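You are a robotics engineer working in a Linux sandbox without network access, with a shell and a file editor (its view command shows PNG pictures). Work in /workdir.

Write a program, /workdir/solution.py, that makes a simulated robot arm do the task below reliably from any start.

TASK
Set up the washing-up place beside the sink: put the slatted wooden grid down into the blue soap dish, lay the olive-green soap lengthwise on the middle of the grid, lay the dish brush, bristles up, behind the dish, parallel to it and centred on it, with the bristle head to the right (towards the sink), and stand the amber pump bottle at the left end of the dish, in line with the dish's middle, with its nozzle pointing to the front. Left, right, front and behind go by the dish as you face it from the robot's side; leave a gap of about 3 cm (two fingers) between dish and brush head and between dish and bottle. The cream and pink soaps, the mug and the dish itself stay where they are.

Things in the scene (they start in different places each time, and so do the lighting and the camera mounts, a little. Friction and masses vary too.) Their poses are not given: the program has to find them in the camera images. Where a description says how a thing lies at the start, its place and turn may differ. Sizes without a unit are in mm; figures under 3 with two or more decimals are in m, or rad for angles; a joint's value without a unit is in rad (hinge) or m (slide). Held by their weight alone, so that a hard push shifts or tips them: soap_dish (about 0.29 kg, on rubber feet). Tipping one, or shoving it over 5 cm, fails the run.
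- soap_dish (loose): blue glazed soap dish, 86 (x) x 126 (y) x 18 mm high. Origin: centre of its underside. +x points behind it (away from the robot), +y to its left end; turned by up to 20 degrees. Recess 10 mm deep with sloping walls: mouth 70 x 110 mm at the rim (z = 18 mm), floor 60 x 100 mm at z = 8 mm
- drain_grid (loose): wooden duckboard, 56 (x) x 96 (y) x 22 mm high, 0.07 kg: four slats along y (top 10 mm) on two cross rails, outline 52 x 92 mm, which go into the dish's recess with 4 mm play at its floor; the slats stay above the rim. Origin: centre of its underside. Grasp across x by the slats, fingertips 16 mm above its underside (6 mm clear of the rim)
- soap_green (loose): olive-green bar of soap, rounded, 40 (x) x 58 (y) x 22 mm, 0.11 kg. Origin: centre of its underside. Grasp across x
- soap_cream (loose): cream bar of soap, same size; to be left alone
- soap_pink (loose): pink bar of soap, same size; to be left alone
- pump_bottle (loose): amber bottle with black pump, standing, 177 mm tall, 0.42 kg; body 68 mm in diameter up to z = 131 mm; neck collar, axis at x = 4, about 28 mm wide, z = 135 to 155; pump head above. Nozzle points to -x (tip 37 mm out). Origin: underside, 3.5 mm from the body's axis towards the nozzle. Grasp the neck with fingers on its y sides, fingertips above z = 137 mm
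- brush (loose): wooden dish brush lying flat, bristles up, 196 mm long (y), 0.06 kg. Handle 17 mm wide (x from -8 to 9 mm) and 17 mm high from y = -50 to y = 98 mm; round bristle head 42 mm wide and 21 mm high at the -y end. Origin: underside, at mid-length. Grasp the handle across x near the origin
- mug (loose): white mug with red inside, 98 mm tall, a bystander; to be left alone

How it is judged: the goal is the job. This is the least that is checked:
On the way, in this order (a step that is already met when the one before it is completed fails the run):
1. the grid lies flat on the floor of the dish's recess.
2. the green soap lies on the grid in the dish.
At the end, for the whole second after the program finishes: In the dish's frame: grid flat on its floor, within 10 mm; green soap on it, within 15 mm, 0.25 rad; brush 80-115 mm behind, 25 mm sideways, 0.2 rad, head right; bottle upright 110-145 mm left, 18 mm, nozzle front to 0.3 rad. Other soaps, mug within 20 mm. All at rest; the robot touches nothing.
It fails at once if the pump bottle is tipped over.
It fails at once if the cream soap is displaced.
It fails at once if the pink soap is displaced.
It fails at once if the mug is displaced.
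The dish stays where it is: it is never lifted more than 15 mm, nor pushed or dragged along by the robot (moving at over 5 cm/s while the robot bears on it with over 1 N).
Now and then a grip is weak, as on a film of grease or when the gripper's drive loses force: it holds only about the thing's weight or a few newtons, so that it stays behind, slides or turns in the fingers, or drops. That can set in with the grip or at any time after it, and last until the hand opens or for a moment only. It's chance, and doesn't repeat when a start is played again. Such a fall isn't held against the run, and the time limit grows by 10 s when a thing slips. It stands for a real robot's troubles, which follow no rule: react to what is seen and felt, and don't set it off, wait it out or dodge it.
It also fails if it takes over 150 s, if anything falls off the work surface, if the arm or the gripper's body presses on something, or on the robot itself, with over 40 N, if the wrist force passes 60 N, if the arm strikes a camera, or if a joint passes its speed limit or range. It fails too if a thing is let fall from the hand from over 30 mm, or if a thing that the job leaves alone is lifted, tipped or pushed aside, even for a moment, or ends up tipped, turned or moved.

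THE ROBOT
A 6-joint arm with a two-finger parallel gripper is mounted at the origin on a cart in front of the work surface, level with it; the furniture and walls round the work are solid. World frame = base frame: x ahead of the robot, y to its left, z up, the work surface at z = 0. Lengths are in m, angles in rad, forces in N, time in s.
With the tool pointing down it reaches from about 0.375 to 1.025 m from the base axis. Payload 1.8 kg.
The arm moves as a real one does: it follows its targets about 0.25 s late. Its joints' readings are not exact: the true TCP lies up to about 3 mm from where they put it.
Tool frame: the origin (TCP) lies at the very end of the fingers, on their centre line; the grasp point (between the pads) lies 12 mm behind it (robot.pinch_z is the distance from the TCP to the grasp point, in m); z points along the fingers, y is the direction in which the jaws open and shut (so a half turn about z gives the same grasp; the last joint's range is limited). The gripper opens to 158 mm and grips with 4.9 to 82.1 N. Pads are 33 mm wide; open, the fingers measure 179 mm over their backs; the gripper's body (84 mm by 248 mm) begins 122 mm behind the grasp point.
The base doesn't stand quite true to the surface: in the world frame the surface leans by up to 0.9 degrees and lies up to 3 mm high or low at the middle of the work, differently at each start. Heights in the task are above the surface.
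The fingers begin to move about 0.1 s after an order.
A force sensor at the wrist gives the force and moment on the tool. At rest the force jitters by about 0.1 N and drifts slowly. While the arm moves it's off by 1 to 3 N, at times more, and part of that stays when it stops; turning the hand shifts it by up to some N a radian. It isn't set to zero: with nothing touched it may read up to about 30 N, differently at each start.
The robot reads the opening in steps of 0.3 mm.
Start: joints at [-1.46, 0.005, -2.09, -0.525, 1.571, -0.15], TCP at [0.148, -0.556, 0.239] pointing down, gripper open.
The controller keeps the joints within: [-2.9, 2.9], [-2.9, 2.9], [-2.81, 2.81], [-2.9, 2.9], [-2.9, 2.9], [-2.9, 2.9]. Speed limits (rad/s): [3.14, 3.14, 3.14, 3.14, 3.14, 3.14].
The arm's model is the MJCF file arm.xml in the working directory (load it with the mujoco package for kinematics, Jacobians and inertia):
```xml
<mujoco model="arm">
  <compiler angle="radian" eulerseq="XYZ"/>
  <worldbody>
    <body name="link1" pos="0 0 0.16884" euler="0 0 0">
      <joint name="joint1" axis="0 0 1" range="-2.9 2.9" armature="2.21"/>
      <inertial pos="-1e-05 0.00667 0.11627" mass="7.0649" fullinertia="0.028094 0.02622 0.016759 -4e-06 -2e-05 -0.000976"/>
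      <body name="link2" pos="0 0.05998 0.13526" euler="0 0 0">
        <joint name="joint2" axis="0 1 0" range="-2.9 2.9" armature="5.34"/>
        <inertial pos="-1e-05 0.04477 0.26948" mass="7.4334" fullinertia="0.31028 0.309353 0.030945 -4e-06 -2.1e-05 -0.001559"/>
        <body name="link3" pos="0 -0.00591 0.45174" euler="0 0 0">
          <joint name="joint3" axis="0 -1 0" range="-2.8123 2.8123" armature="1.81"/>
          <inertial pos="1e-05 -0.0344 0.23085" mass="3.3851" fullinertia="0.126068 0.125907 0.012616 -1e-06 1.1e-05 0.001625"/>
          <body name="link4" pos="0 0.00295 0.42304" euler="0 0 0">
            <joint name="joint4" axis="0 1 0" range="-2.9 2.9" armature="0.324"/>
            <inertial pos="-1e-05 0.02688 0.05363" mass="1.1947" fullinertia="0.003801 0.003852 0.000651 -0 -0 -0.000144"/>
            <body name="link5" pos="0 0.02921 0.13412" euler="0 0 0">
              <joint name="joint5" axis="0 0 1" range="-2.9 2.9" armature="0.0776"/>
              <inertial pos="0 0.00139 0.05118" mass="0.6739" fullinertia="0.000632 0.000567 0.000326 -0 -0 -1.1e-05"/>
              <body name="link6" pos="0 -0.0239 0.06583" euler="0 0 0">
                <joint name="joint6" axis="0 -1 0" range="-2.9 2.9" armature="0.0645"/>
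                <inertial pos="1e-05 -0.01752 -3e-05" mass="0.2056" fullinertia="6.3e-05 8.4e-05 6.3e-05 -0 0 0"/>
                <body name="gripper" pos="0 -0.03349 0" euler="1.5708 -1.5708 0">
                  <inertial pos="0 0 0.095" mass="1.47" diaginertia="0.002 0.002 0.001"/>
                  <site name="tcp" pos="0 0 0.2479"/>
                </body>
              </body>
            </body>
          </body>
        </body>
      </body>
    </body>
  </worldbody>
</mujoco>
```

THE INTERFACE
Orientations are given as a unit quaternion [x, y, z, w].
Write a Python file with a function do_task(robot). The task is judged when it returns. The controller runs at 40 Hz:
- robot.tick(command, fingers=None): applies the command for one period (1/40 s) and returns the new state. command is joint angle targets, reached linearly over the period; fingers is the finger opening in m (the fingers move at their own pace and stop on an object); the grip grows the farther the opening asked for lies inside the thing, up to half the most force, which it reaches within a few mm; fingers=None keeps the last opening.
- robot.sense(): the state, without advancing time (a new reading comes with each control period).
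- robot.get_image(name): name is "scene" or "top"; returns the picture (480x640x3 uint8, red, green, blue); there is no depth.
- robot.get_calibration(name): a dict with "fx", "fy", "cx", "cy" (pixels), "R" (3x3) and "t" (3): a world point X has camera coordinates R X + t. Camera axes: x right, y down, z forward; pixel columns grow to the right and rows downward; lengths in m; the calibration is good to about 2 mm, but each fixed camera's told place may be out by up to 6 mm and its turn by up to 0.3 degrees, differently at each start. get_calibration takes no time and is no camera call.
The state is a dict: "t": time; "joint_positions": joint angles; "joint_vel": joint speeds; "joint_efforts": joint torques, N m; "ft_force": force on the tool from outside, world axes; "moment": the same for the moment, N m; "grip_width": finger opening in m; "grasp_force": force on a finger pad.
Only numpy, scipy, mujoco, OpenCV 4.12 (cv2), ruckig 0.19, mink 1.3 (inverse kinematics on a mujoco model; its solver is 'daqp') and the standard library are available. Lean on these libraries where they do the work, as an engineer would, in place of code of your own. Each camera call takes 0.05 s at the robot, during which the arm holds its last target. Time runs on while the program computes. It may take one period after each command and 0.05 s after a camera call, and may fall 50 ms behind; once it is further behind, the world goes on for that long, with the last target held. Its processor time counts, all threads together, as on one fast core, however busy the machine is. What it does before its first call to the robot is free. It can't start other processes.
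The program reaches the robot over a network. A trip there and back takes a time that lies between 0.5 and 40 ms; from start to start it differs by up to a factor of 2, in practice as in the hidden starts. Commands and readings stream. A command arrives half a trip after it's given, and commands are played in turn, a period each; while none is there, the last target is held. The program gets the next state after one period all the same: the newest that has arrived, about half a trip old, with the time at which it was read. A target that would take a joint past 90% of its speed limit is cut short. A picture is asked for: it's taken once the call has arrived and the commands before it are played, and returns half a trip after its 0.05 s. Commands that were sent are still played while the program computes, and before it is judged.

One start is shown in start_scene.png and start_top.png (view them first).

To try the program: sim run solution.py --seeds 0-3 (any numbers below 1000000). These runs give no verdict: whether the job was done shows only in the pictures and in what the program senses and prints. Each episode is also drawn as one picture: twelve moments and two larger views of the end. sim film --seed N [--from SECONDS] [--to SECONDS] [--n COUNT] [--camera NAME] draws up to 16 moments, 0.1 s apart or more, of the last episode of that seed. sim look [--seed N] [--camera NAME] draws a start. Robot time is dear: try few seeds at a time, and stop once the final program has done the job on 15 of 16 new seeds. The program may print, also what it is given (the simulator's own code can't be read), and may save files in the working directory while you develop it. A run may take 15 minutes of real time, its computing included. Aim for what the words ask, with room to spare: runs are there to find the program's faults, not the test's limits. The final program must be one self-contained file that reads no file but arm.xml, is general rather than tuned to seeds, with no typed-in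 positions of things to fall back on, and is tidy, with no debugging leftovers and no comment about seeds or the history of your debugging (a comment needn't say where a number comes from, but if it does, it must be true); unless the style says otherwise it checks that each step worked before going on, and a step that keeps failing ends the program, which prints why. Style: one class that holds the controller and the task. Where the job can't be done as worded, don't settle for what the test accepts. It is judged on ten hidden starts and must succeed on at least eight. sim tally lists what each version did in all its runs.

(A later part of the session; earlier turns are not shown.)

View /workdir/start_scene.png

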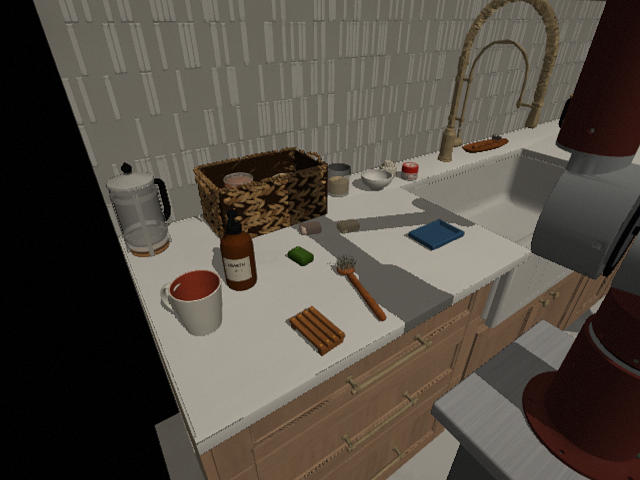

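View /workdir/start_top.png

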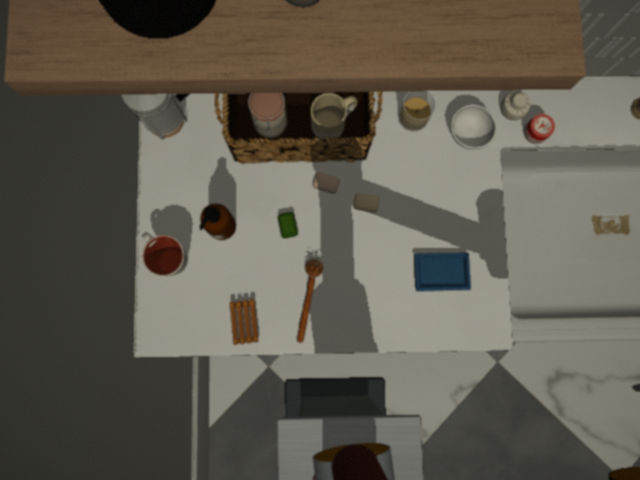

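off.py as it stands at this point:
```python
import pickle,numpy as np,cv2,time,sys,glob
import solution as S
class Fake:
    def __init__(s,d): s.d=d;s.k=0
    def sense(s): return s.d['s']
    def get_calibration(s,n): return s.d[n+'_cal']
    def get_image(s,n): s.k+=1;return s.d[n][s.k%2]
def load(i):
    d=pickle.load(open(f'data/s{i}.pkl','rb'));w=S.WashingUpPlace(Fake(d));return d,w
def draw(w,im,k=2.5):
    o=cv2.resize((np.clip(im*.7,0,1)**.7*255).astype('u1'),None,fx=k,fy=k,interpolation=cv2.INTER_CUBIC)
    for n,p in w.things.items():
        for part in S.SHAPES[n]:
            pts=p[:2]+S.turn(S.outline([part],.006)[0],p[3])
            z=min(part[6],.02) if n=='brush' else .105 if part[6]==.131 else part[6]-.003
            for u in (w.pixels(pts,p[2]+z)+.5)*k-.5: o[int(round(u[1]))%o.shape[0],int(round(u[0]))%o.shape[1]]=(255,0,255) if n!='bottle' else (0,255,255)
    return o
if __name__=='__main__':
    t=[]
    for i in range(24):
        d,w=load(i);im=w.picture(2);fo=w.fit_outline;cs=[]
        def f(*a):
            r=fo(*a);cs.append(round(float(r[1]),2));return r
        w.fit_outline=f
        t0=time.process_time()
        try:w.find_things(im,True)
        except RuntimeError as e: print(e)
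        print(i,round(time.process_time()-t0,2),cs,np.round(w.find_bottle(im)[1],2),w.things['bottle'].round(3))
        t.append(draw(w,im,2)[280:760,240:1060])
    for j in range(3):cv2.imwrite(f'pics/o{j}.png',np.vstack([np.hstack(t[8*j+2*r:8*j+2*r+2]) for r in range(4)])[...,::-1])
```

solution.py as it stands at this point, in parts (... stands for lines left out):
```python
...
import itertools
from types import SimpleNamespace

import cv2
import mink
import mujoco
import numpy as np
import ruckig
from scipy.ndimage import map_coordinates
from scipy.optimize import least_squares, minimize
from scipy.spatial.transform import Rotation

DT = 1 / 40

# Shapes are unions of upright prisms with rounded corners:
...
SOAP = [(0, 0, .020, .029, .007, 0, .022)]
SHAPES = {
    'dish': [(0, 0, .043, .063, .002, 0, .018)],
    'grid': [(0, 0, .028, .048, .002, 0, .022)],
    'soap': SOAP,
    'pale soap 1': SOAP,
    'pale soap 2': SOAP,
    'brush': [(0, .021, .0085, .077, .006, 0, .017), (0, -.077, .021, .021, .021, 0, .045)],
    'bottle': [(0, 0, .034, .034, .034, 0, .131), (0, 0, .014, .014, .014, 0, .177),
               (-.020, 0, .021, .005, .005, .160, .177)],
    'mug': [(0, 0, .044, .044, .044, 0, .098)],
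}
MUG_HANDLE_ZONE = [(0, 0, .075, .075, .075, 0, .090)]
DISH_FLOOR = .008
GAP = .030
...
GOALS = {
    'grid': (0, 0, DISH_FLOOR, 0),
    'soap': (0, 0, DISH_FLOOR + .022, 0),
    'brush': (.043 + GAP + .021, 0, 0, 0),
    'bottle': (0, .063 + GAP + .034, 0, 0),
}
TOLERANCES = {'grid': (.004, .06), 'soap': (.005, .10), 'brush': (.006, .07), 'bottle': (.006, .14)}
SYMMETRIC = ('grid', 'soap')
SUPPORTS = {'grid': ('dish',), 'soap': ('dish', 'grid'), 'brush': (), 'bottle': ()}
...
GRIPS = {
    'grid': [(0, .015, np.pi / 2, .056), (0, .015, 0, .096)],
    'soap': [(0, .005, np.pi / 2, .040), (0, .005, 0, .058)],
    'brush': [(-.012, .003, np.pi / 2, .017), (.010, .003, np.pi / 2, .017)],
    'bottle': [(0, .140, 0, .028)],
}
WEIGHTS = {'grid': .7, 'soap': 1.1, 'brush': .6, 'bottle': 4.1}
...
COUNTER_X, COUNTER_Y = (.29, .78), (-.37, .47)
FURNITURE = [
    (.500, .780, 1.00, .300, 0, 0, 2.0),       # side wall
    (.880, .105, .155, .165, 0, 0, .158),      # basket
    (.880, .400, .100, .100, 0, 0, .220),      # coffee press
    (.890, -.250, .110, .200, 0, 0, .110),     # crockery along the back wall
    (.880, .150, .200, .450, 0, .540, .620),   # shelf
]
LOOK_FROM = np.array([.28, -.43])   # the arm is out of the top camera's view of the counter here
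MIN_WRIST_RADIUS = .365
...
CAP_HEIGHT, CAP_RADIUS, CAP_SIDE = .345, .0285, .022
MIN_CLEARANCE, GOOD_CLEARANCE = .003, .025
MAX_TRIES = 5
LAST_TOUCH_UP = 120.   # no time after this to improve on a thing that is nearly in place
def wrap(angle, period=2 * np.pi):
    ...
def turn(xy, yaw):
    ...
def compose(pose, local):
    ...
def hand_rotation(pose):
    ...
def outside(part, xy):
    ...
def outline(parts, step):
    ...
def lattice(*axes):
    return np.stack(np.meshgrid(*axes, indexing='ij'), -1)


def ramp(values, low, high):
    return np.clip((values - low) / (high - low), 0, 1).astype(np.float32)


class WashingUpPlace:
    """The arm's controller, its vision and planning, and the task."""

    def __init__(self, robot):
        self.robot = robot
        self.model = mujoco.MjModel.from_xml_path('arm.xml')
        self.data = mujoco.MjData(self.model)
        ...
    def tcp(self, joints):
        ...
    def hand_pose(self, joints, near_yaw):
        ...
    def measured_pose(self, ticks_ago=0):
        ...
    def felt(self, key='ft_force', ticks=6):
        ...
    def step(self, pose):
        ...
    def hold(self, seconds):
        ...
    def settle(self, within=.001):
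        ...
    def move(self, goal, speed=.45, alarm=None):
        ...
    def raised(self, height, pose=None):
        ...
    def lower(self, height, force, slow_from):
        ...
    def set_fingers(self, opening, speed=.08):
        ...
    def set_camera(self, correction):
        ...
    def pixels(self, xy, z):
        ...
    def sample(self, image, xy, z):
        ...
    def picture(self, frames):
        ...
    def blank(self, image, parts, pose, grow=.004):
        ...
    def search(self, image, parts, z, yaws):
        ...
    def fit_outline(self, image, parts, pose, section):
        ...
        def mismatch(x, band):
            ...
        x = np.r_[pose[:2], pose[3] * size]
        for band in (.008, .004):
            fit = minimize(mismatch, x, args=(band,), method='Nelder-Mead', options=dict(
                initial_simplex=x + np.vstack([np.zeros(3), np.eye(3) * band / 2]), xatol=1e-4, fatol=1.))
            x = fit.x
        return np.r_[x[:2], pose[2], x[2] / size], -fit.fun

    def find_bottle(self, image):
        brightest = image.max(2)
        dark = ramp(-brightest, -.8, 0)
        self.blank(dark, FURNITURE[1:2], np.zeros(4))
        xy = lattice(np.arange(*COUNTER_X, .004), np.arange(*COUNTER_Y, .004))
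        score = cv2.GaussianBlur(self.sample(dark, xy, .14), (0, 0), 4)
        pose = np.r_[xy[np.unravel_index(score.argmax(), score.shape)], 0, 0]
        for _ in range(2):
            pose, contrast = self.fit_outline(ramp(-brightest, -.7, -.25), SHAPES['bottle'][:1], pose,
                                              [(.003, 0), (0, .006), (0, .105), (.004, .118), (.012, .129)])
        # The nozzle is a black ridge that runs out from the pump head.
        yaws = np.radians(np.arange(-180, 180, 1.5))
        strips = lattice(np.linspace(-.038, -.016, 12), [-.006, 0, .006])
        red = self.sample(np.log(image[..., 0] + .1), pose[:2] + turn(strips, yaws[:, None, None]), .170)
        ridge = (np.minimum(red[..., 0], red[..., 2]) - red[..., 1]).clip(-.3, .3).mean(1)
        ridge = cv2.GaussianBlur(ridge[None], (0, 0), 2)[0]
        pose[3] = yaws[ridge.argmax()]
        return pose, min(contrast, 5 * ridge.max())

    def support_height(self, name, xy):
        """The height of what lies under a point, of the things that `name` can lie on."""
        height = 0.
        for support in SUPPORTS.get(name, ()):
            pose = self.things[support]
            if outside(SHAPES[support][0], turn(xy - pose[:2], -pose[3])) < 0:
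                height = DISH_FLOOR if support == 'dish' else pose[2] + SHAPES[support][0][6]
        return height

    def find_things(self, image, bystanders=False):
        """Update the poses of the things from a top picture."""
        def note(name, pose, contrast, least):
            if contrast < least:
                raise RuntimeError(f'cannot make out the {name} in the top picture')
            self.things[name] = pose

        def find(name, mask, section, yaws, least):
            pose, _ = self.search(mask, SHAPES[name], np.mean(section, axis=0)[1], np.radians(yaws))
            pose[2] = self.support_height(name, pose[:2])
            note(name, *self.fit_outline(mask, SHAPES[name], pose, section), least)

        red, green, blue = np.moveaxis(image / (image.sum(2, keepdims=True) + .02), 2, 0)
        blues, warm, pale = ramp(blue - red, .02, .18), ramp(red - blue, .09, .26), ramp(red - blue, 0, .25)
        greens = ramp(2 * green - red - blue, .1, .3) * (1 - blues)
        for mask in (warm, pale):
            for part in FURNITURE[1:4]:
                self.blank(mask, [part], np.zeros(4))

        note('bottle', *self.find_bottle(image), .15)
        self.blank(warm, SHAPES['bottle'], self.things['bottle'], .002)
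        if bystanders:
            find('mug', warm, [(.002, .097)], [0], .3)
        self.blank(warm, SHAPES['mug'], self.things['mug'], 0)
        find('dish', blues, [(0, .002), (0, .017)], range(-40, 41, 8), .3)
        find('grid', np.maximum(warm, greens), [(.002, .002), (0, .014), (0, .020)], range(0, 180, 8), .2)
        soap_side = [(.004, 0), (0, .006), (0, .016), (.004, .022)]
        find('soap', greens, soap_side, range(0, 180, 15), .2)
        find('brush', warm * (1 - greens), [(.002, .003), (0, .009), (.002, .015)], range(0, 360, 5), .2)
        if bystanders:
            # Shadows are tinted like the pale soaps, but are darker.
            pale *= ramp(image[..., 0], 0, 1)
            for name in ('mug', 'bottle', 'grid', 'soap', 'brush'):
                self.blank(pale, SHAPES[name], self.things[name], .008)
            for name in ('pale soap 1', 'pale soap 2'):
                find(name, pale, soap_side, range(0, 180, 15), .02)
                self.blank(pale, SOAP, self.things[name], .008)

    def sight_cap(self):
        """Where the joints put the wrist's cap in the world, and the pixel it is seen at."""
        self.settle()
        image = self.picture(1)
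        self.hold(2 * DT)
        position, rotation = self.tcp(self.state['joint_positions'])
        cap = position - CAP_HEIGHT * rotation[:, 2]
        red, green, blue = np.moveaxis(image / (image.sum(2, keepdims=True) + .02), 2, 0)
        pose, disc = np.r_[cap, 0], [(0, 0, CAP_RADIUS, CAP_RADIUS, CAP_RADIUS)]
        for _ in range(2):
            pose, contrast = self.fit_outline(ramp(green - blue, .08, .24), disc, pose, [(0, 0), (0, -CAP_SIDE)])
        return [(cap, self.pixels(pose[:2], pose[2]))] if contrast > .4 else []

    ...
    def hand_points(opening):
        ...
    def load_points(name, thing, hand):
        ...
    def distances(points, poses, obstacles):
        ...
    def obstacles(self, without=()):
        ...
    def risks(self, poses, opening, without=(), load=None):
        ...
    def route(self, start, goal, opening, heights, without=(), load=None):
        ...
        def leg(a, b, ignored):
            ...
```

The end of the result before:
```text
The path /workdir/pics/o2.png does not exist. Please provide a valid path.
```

```bash
cd /workdir; cat > bo.py <<'E'
from off import *
t=[];u=[]
for i in range(24):
    d,w=load(i);im=w.picture(2);p,c=w.find_bottle(im);w.things={'bottle':p};print(i,round(c,2),p.round(3))
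    o=draw(w,im,5);c=((w.pixels(p[:2],.12))*5).astype(int);t.append(o[c[1]-150:c[1]+150,c[0]-150:c[0]+150])
    w.told_camera=d['scene_cal'];w.set_camera(np.zeros(6));o=cv2.resize(((np.mean(d['scene'],0)/255)**.6*255).astype('u1'),None,fx=3,fy=3,interpolation=cv2.INTER_CUBIC)
    for r,z in((.034,0),(.034,.105),(.014,.135),(.014,.155),(.01,.177)):
        a=np.linspace(0,6.28,24)
        for q in (w.pixels(p[:2]+r*np.c_[np.cos(a),np.sin(a)],z)+.5)*3: cv2.circle(o,tuple(q.astype(int)),0,(0,255,255))
    q=(w.pixels(p[:2]+S.turn(np.array([-.04,0]),p[3]),.17)+.5)*3;cv2.circle(o,tuple(q.astype(int)),2,(255,0,255))
    c=((w.pixels(p[:2],.1))*3).astype(int);u.append(o[c[1]-160:c[1]+160,c[0]-110:c[0]+110])
cv2.imwrite('pics/a.png',np.vstack([np.hstack(t[6*r:6*r+6]) for r in range(4)])[...,::-1])
cv2.imwrite('pics/b.png',np.vstack([np.hstack(u[8*r:8*r+8]) for r in range(3)])[...,::-1])
E
python bo.py
```

View /workdir/pics/a.png

View /workdir/pics/b.png

```text
0 0.61 [ 0.355  0.318  0.    -0.602]
1 0.59 [0.633 0.288 0.    0.602]
2 0.55 [0.629 0.247 0.    0.812]
3 0.53 [ 0.514  0.253  0.    -0.262]
4 0.59 [ 0.467  0.032  0.    -0.131]
5 0.63 [0.621 0.348 0.    0.812]
6 0.01 [ 0.257  0.442  0.    -2.539]
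7 0.32 [0.64  0.307 0.    0.785]
8 0.68 [ 0.638  0.351  0.    -0.34 ]
9 0.59 [ 0.6    0.297  0.    -0.393]
10 0.54 [ 0.675  0.258  0.    -0.471]
11 0.6 [0.602 0.303 0.    0.236]
12 0.49 [ 0.623  0.335  0.    -0.026]
13 0.59 [0.659 0.252 0.    0.052]
14 0.54 [ 0.494  0.035  0.    -0.393]
15 -0.0 [0.256 0.443 0.    0.288]
16 0.54 [0.623 0.344 0.    0.131]
17 0.6 [0.52  0.226 0.    0.209]
18 0.51 [0.561 0.359 0.    0.733]
19 -0.0 [ 0.26   0.418  0.    -1.073]
20 0.45 [0.614 0.33  0.    0.471]
21 0.06 [ 0.71  -0.372  0.     1.44 ]
22 0.6 [ 0.517  0.037  0.    -0.157]
23 0.58 [0.658 0.22  0.    0.052]
```

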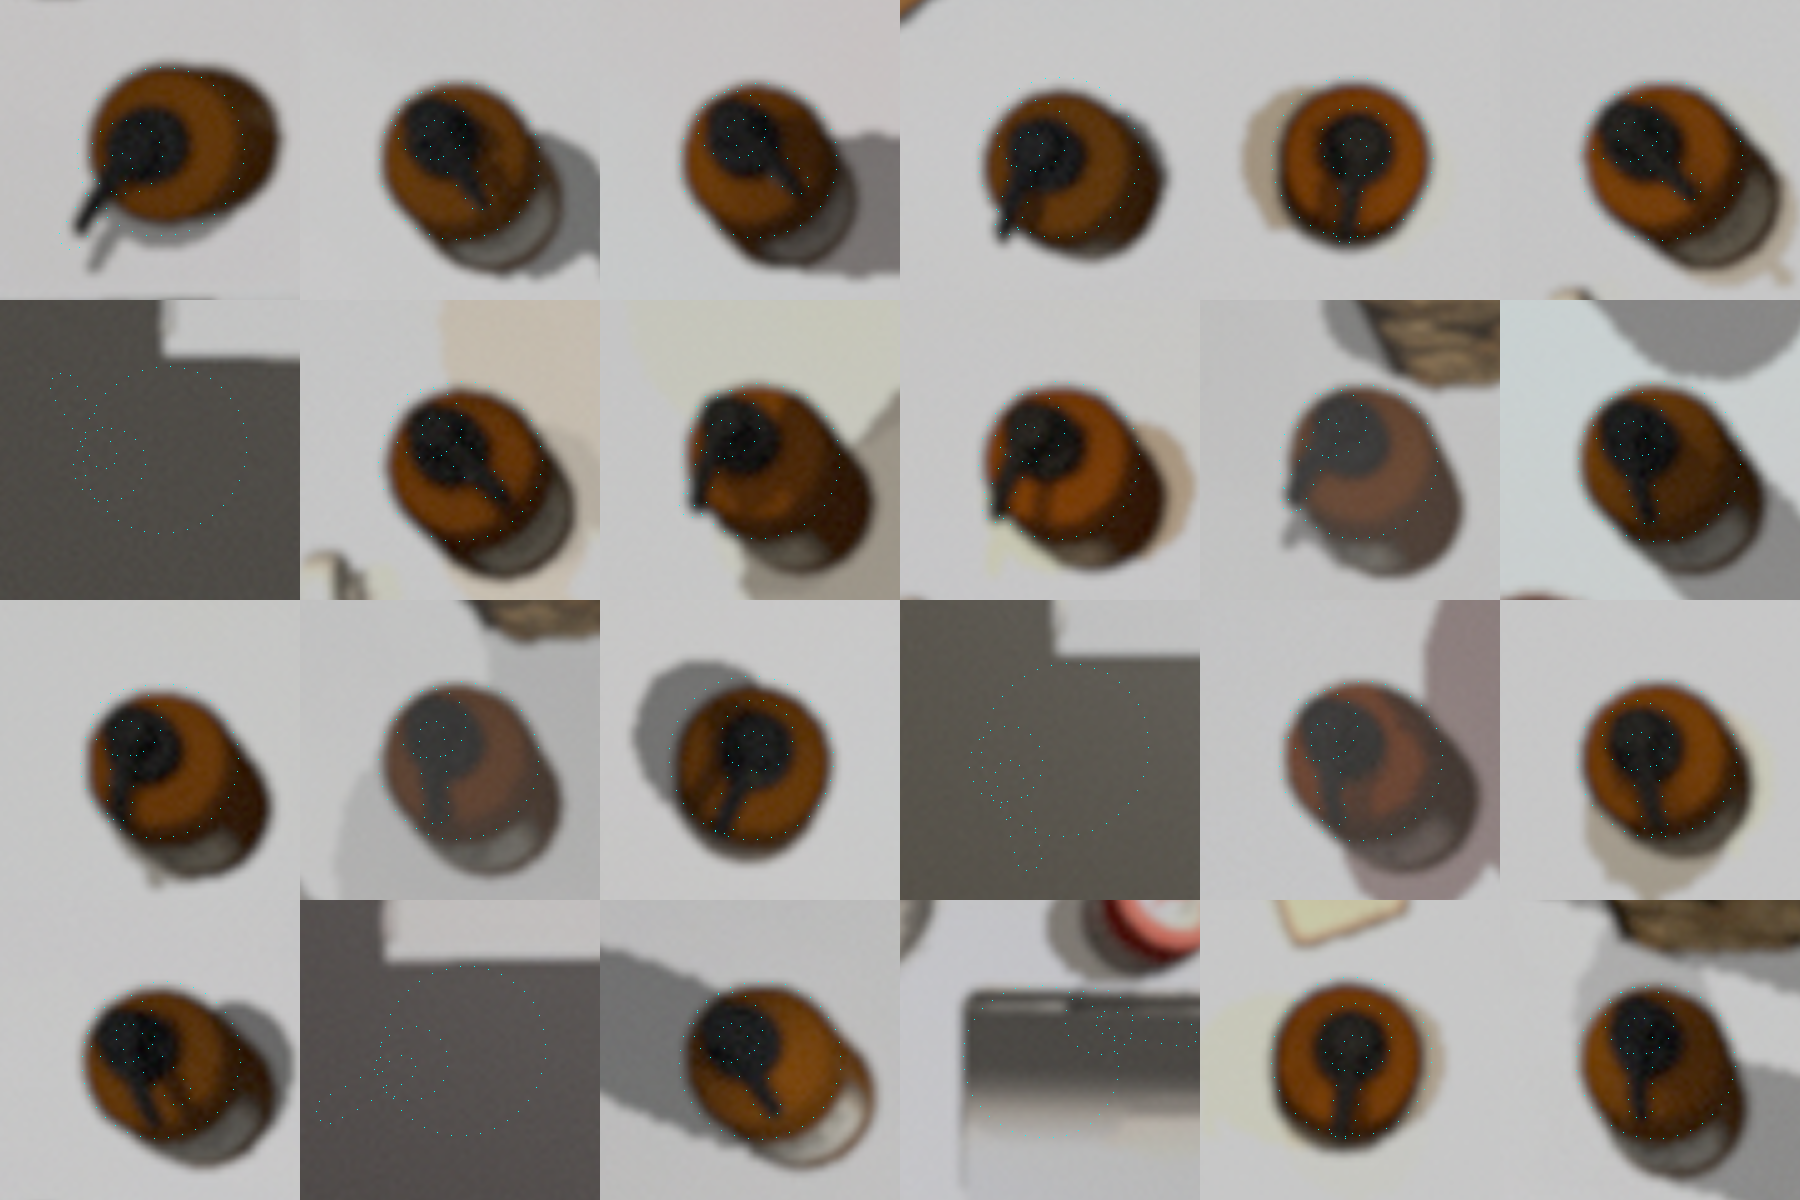

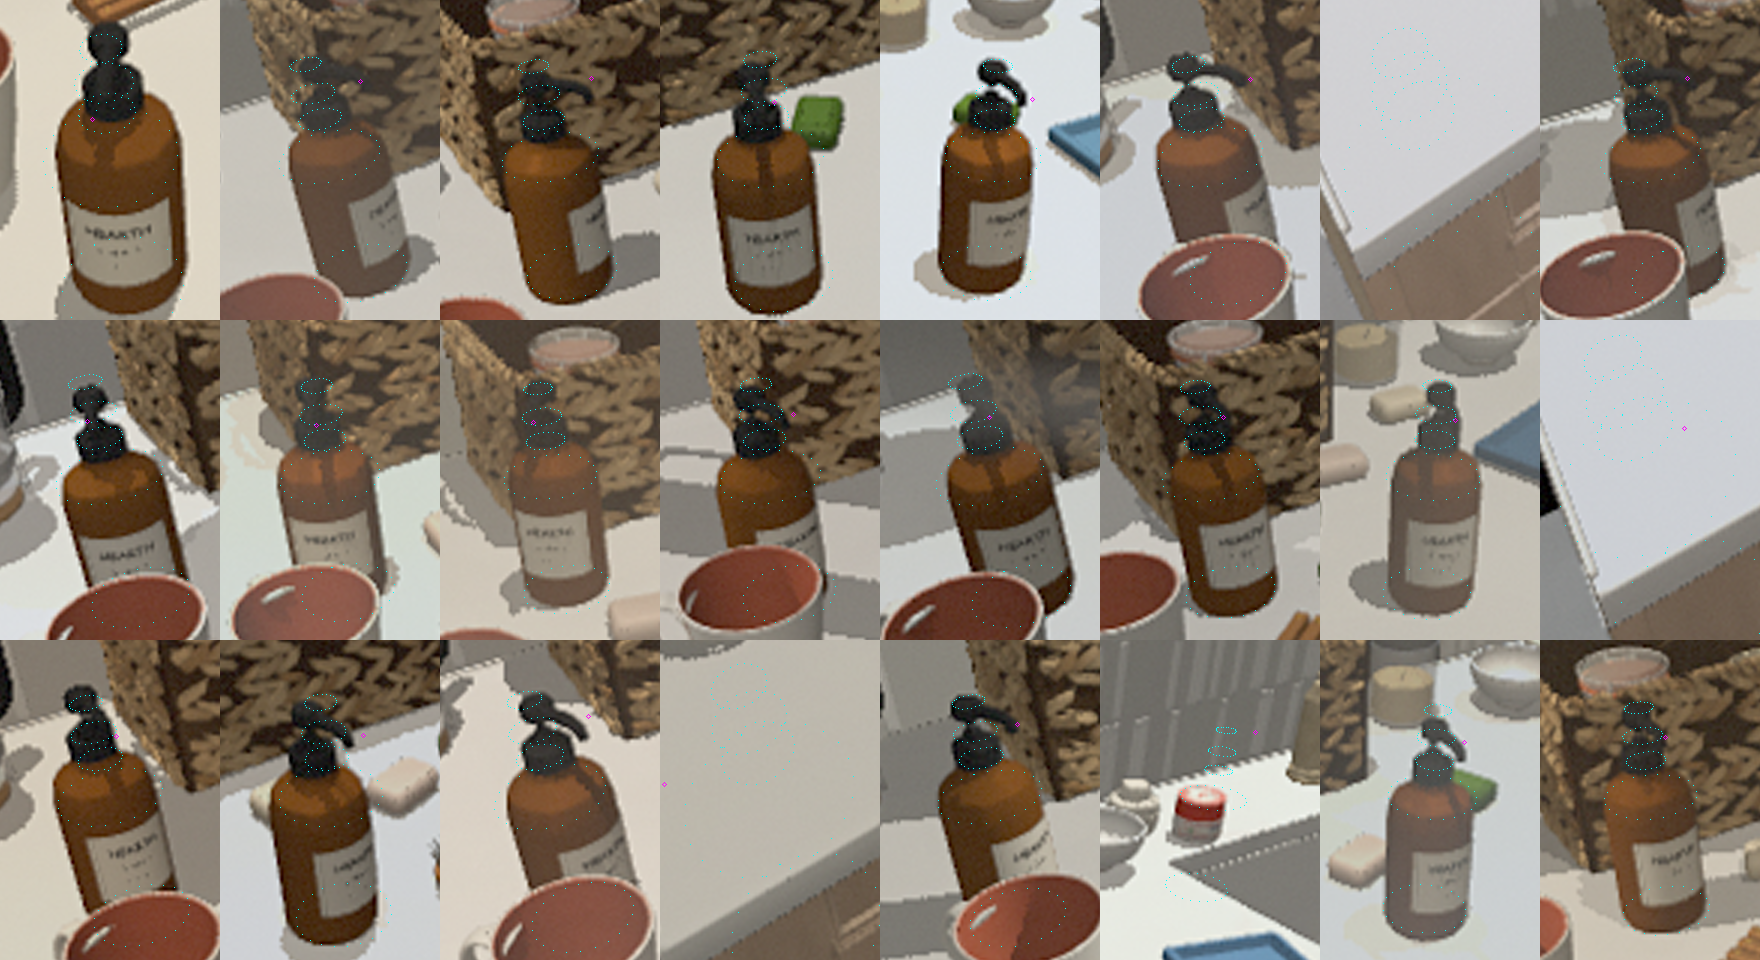

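```bash
cd /workdir; python - <<'E'
s=open('solution.py').read()
a=s.index('    def find_bottle');b=s.index('    def support_height')
s=s[:a]+'''    def find_bottle(self, image):
        """The bottle's pose, and how clearly it shows: the darkest amber spot, its neck, its nozzle."""
        red, _, blue = chroma(image)
        brightest = image.max(2)
        xy = lattice(np.arange(*COUNTER_X, .004), np.arange(*COUNTER_Y, .004))
        dark, amber = ramp(-brightest, -.8, 0), ramp(red - blue, .08, .2)
        self.blank(dark, FURNITURE[1:2], np.zeros(4))
        dark, amber_near = (cv2.GaussianBlur(self.sample(mask, xy, .14), (0, 0), 4) for mask in (dark, amber))
        score = dark * ramp(amber_near, .02, .12)
        pose = np.r_[xy[np.unravel_index(score.argmax(), score.shape)], 0, 0]

        body = np.maximum(amber, ramp(-brightest, -.45, -.3))
        for _ in range(2):
            pose, contrast = self.fit_outline(body, SHAPES['bottle'][:1], pose,
                                              [(.003, 0), (0, .006), (0, .105), (.004, .118), (.012, .129)])
        black = ramp(blue - red - .8 * brightest, -.9, -.1)
        pose, _ = self.fit_outline(black, SHAPES['bottle'][1:2], pose, [(0, .131), (0, .147), (.006, .174)])

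        yaws = np.radians(np.arange(-180, 180, 1.5))
        strips = lattice(np.linspace(-.038, -.017, 12), [-.006, 0, .006])
        left, middle, right = self.sample(black, pose[:2] + turn(strips, yaws[:, None, None]),
                                          np.linspace(.163, .171, 12)[:, None]).transpose(2, 0, 1)
        ridge = gaussian_filter1d((middle - np.maximum(left, right)).clip(-.3, .3).mean(1), 2, mode='wrap')
        pose[3] = yaws[ridge.argmax()]
        return pose, min(contrast, 4 * ridge.max())

'''+s[b:]
s=s.replace("np.moveaxis(image / (image.sum(2, keepdims=True) + .02), 2, 0)","chroma(image)")
s=s.replace("class WashingUpPlace:",'''def chroma(image):
    """The red, green and blue shares of each pixel, which shadows hardly change."""
    return np.moveaxis(image / (image.sum(2, keepdims=True) + .02), 2, 0)


class WashingUpPlace:''')
s=s.replace("import map_coordinates","import gaussian_filter1d, map_coordinates")
open('solution.py','w').write(s)
E
sed -i "s/p,c=w.find_bottle(im);/fo=w.fit_outline;L=[];w.fit_outline=lambda *a:(L.append(fo(*a)),L[-1])[1];p,c=w.find_bottle(im);print(((L[-1][0]-L[-2][0])[:2]*1000).round(1),end=' ');/" bo.py
python bo.py; python off.py
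```

View /workdir/pics/a.png

View /workdir/pics/o2.png

```text
[ 3.2 -3.3] 0 0.57 [ 0.358  0.316  0.    -0.602]
[0.6 2.7] 1 0.72 [0.635 0.29  0.    0.602]
[-0.5  1.7] 2 0.66 [0.63  0.248 0.    0.759]
[-4.4 -1.3] 3 0.57 [ 0.511  0.253  0.    -0.367]
[-2.4 -2. ] 4 0.55 [ 0.467  0.031  0.    -0.157]
[1.6 0.5] 5 0.61 [0.622 0.349 0.    0.759]
[-0.4 -2.8] 6 0.56 [ 0.577  0.268  0.    -0.759]
[-3.7 -4.1] 7 0.54 [0.639 0.306 0.    0.785]
[2.1 1.5] 8 0.68 [ 0.641  0.353  0.    -0.314]
[4.  1.9] 9 0.54 [ 0.601  0.297  0.    -0.445]
[ 2.7 -4.2] 10 0.45 [ 0.677  0.256  0.    -0.55 ]
[1.3 2.1] 11 0.61 [0.603 0.306 0.    0.262]
[-3.2 -1.1] 12 0.54 [ 0.622  0.336  0.    -0.052]
[ 5.  -2.5] 13 0.42 [0.662 0.253 0.    0.052]
[-4.  1.] 14 0.58 [ 0.492  0.034  0.    -0.445]
[3.5 3.4] 15 0.42 [ 0.619  0.29   0.    -0.183]
[ 3.2 -2.6] 16 0.45 [0.626 0.344 0.    0.079]
[1.1 1.3] 17 0.55 [0.521 0.227 0.    0.236]
[-4.1  1.2] 18 0.57 [0.561 0.361 0.    0.367]
[-3.4 -0.9] 19 0.51 [ 0.427  0.037  0.    -0.131]
[1.5 1.1] 20 0.63 [0.614 0.331 0.    0.497]
[ 2.1 -3. ] 21 0.46 [ 0.417  0.148  0.    -0.497]
[0.2 1.5] 22 0.57 [ 0.517  0.039  0.    -0.131]
[-0.8  2. ] 23 0.66 [0.659 0.221 0.    0.052]
0 0.4 [0.58, 0.57, 0.74, 0.71, 0.81, 0.76, 0.63, 0.63, 0.19, 0.17, 0.58, 0.57, 0.74] 0.57 [ 0.358  0.316  0.    -0.602]
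1 0.41 [0.72, 0.72, 0.6, 0.77, 0.73, 0.8, 0.58, 0.62, 0.18, 0.16, 0.72, 0.72, 0.6] 0.72 [0.635 0.29  0.    0.602]
2 0.4 [0.59, 0.66, 0.63, 0.74, 0.68, 0.84, 0.62, 0.68, 0.18, 0.18, 0.59, 0.66, 0.63] 0.66 [0.63  0.248 0.    0.759]
3 0.41 [0.54, 0.57, 0.7, 0.71, 0.74, 0.66, 0.56, 0.55, 0.17, 0.16, 0.54, 0.57, 0.7] 0.57 [ 0.511  0.253  0.    -0.367]
4 0.4 [0.56, 0.55, 0.75, 0.75, 0.57, 0.8, 0.55, 0.7, 0.36, 0.36, 0.56, 0.55, 0.75] 0.55 [ 0.467  0.031  0.    -0.157]
5 0.41 [0.61, 0.61, 0.68, 0.72, 0.64, 0.86, 0.63, 0.66, 0.3, 0.3, 0.61, 0.61, 0.68] 0.61 [0.622 0.349 0.    0.759]
6 0.42 [0.56, 0.56, 0.32, 0.63, 0.71, 0.75, 0.53, 0.57, 0.13, 0.21, 0.56, 0.56, 0.32] 0.56 [ 0.577  0.268  0.    -0.759]
7 0.37 [0.54, 0.54, 0.65, 0.78, 0.65, 0.81, 0.63, 0.64, 0.28, 0.27, 0.54, 0.54, 0.65] 0.54 [0.639 0.306 0.    0.785]
8 0.39 [0.67, 0.68, 0.65, 0.72, 0.72, 0.83, 0.63, 0.69, 0.21, 0.11, 0.67, 0.68, 0.65] 0.68 [ 0.641  0.353  0.    -0.314]
9 0.38 [0.54, 0.54, 0.66, 0.76, 0.64, 0.89, 0.63, 0.75, 0.4, 0.41, 0.54, 0.54, 0.66] 0.54 [ 0.601  0.297  0.    -0.445]
10 0.37 [0.46, 0.45, 0.36, 0.62, 0.62, 0.63, 0.46, 0.45, 0.17, 0.15, 0.46, 0.45, 0.36] 0.45 [ 0.677  0.256  0.    -0.55 ]
11 0.36 [0.54, 0.61, 0.62, 0.63, 0.76, 0.67, 0.57, 0.59, 0.14, 0.14, 0.54, 0.61, 0.62] 0.61 [0.603 0.306 0.    0.262]
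12 0.35 [0.48, 0.54, 0.68, 0.73, 0.75, 0.71, 0.54, 0.6, 0.25, 0.25, 0.48, 0.54, 0.68] 0.54 [ 0.622  0.336  0.    -0.052]
13 0.35 [0.43, 0.43, 0.32, 0.58, 0.76, 0.66, 0.46, 0.44, 0.16, 0.14, 0.43, 0.43, 0.32] 0.42 [0.662 0.253 0.    0.052]
14 0.38 [0.58, 0.58, 0.69, 0.76, 0.74, 0.58, 0.55, 0.57, 0.17, 0.16, 0.58, 0.58, 0.69] 0.58 [ 0.492  0.034  0.    -0.445]
15 0.35 [0.48, 0.42, 0.39, 0.62, 0.52, 0.73, 0.48, 0.56, 0.24, 0.24, 0.48, 0.42, 0.39] 0.42 [ 0.619  0.29   0.    -0.183]
16 0.35 [0.52, 0.47, 0.4, 0.61, 0.62, 0.74, 0.39, 0.59, 0.19, 0.19, 0.52, 0.47, 0.4] 0.45 [0.626 0.344 0.    0.079]
17 0.38 [0.59, 0.55, 0.75, 0.74, 0.76, 0.87, 0.65, 0.68, 0.29, 0.24, 0.59, 0.55, 0.75] 0.55 [0.521 0.227 0.    0.236]
18 0.36 [0.53, 0.57, 0.61, 0.7, 0.65, 0.66, 0.53, 0.61, 0.17, 0.15, 0.53, 0.57, 0.61] 0.57 [0.561 0.361 0.    0.367]
19 0.36 [0.51, 0.51, 0.38, 0.57, 0.66, 0.64, 0.41, 0.5, 0.23, 0.22, 0.51, 0.51, 0.38] 0.51 [ 0.427  0.037  0.    -0.131]
20 0.36 [0.63, 0.63, 0.58, 0.79, 0.69, 0.81, 0.64, 0.66, 0.18, 0.17, 0.63, 0.63, 0.58] 0.63 [0.614 0.331 0.    0.497]
21 0.35 [0.55, 0.54, 0.3, 0.53, 0.81, 0.73, 0.41, 0.51, 0.24, 0.23, 0.55, 0.54, 0.3] 0.46 [ 0.417  0.148  0.    -0.497]
22 0.35 [0.57, 0.57, 0.76, 0.75, 0.72, 0.88, 0.57, 0.73, 0.33, 0.33, 0.57, 0.57, 0.76] 0.57 [ 0.517  0.039  0.    -0.131]
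23 0.35 [0.66, 0.66, 0.6, 0.7, 0.79, 0.82, 0.68, 0.64, 0.13, 0.15, 0.66, 0.66, 0.6] 0.66 [0.659 0.221 0.    0.052]
```

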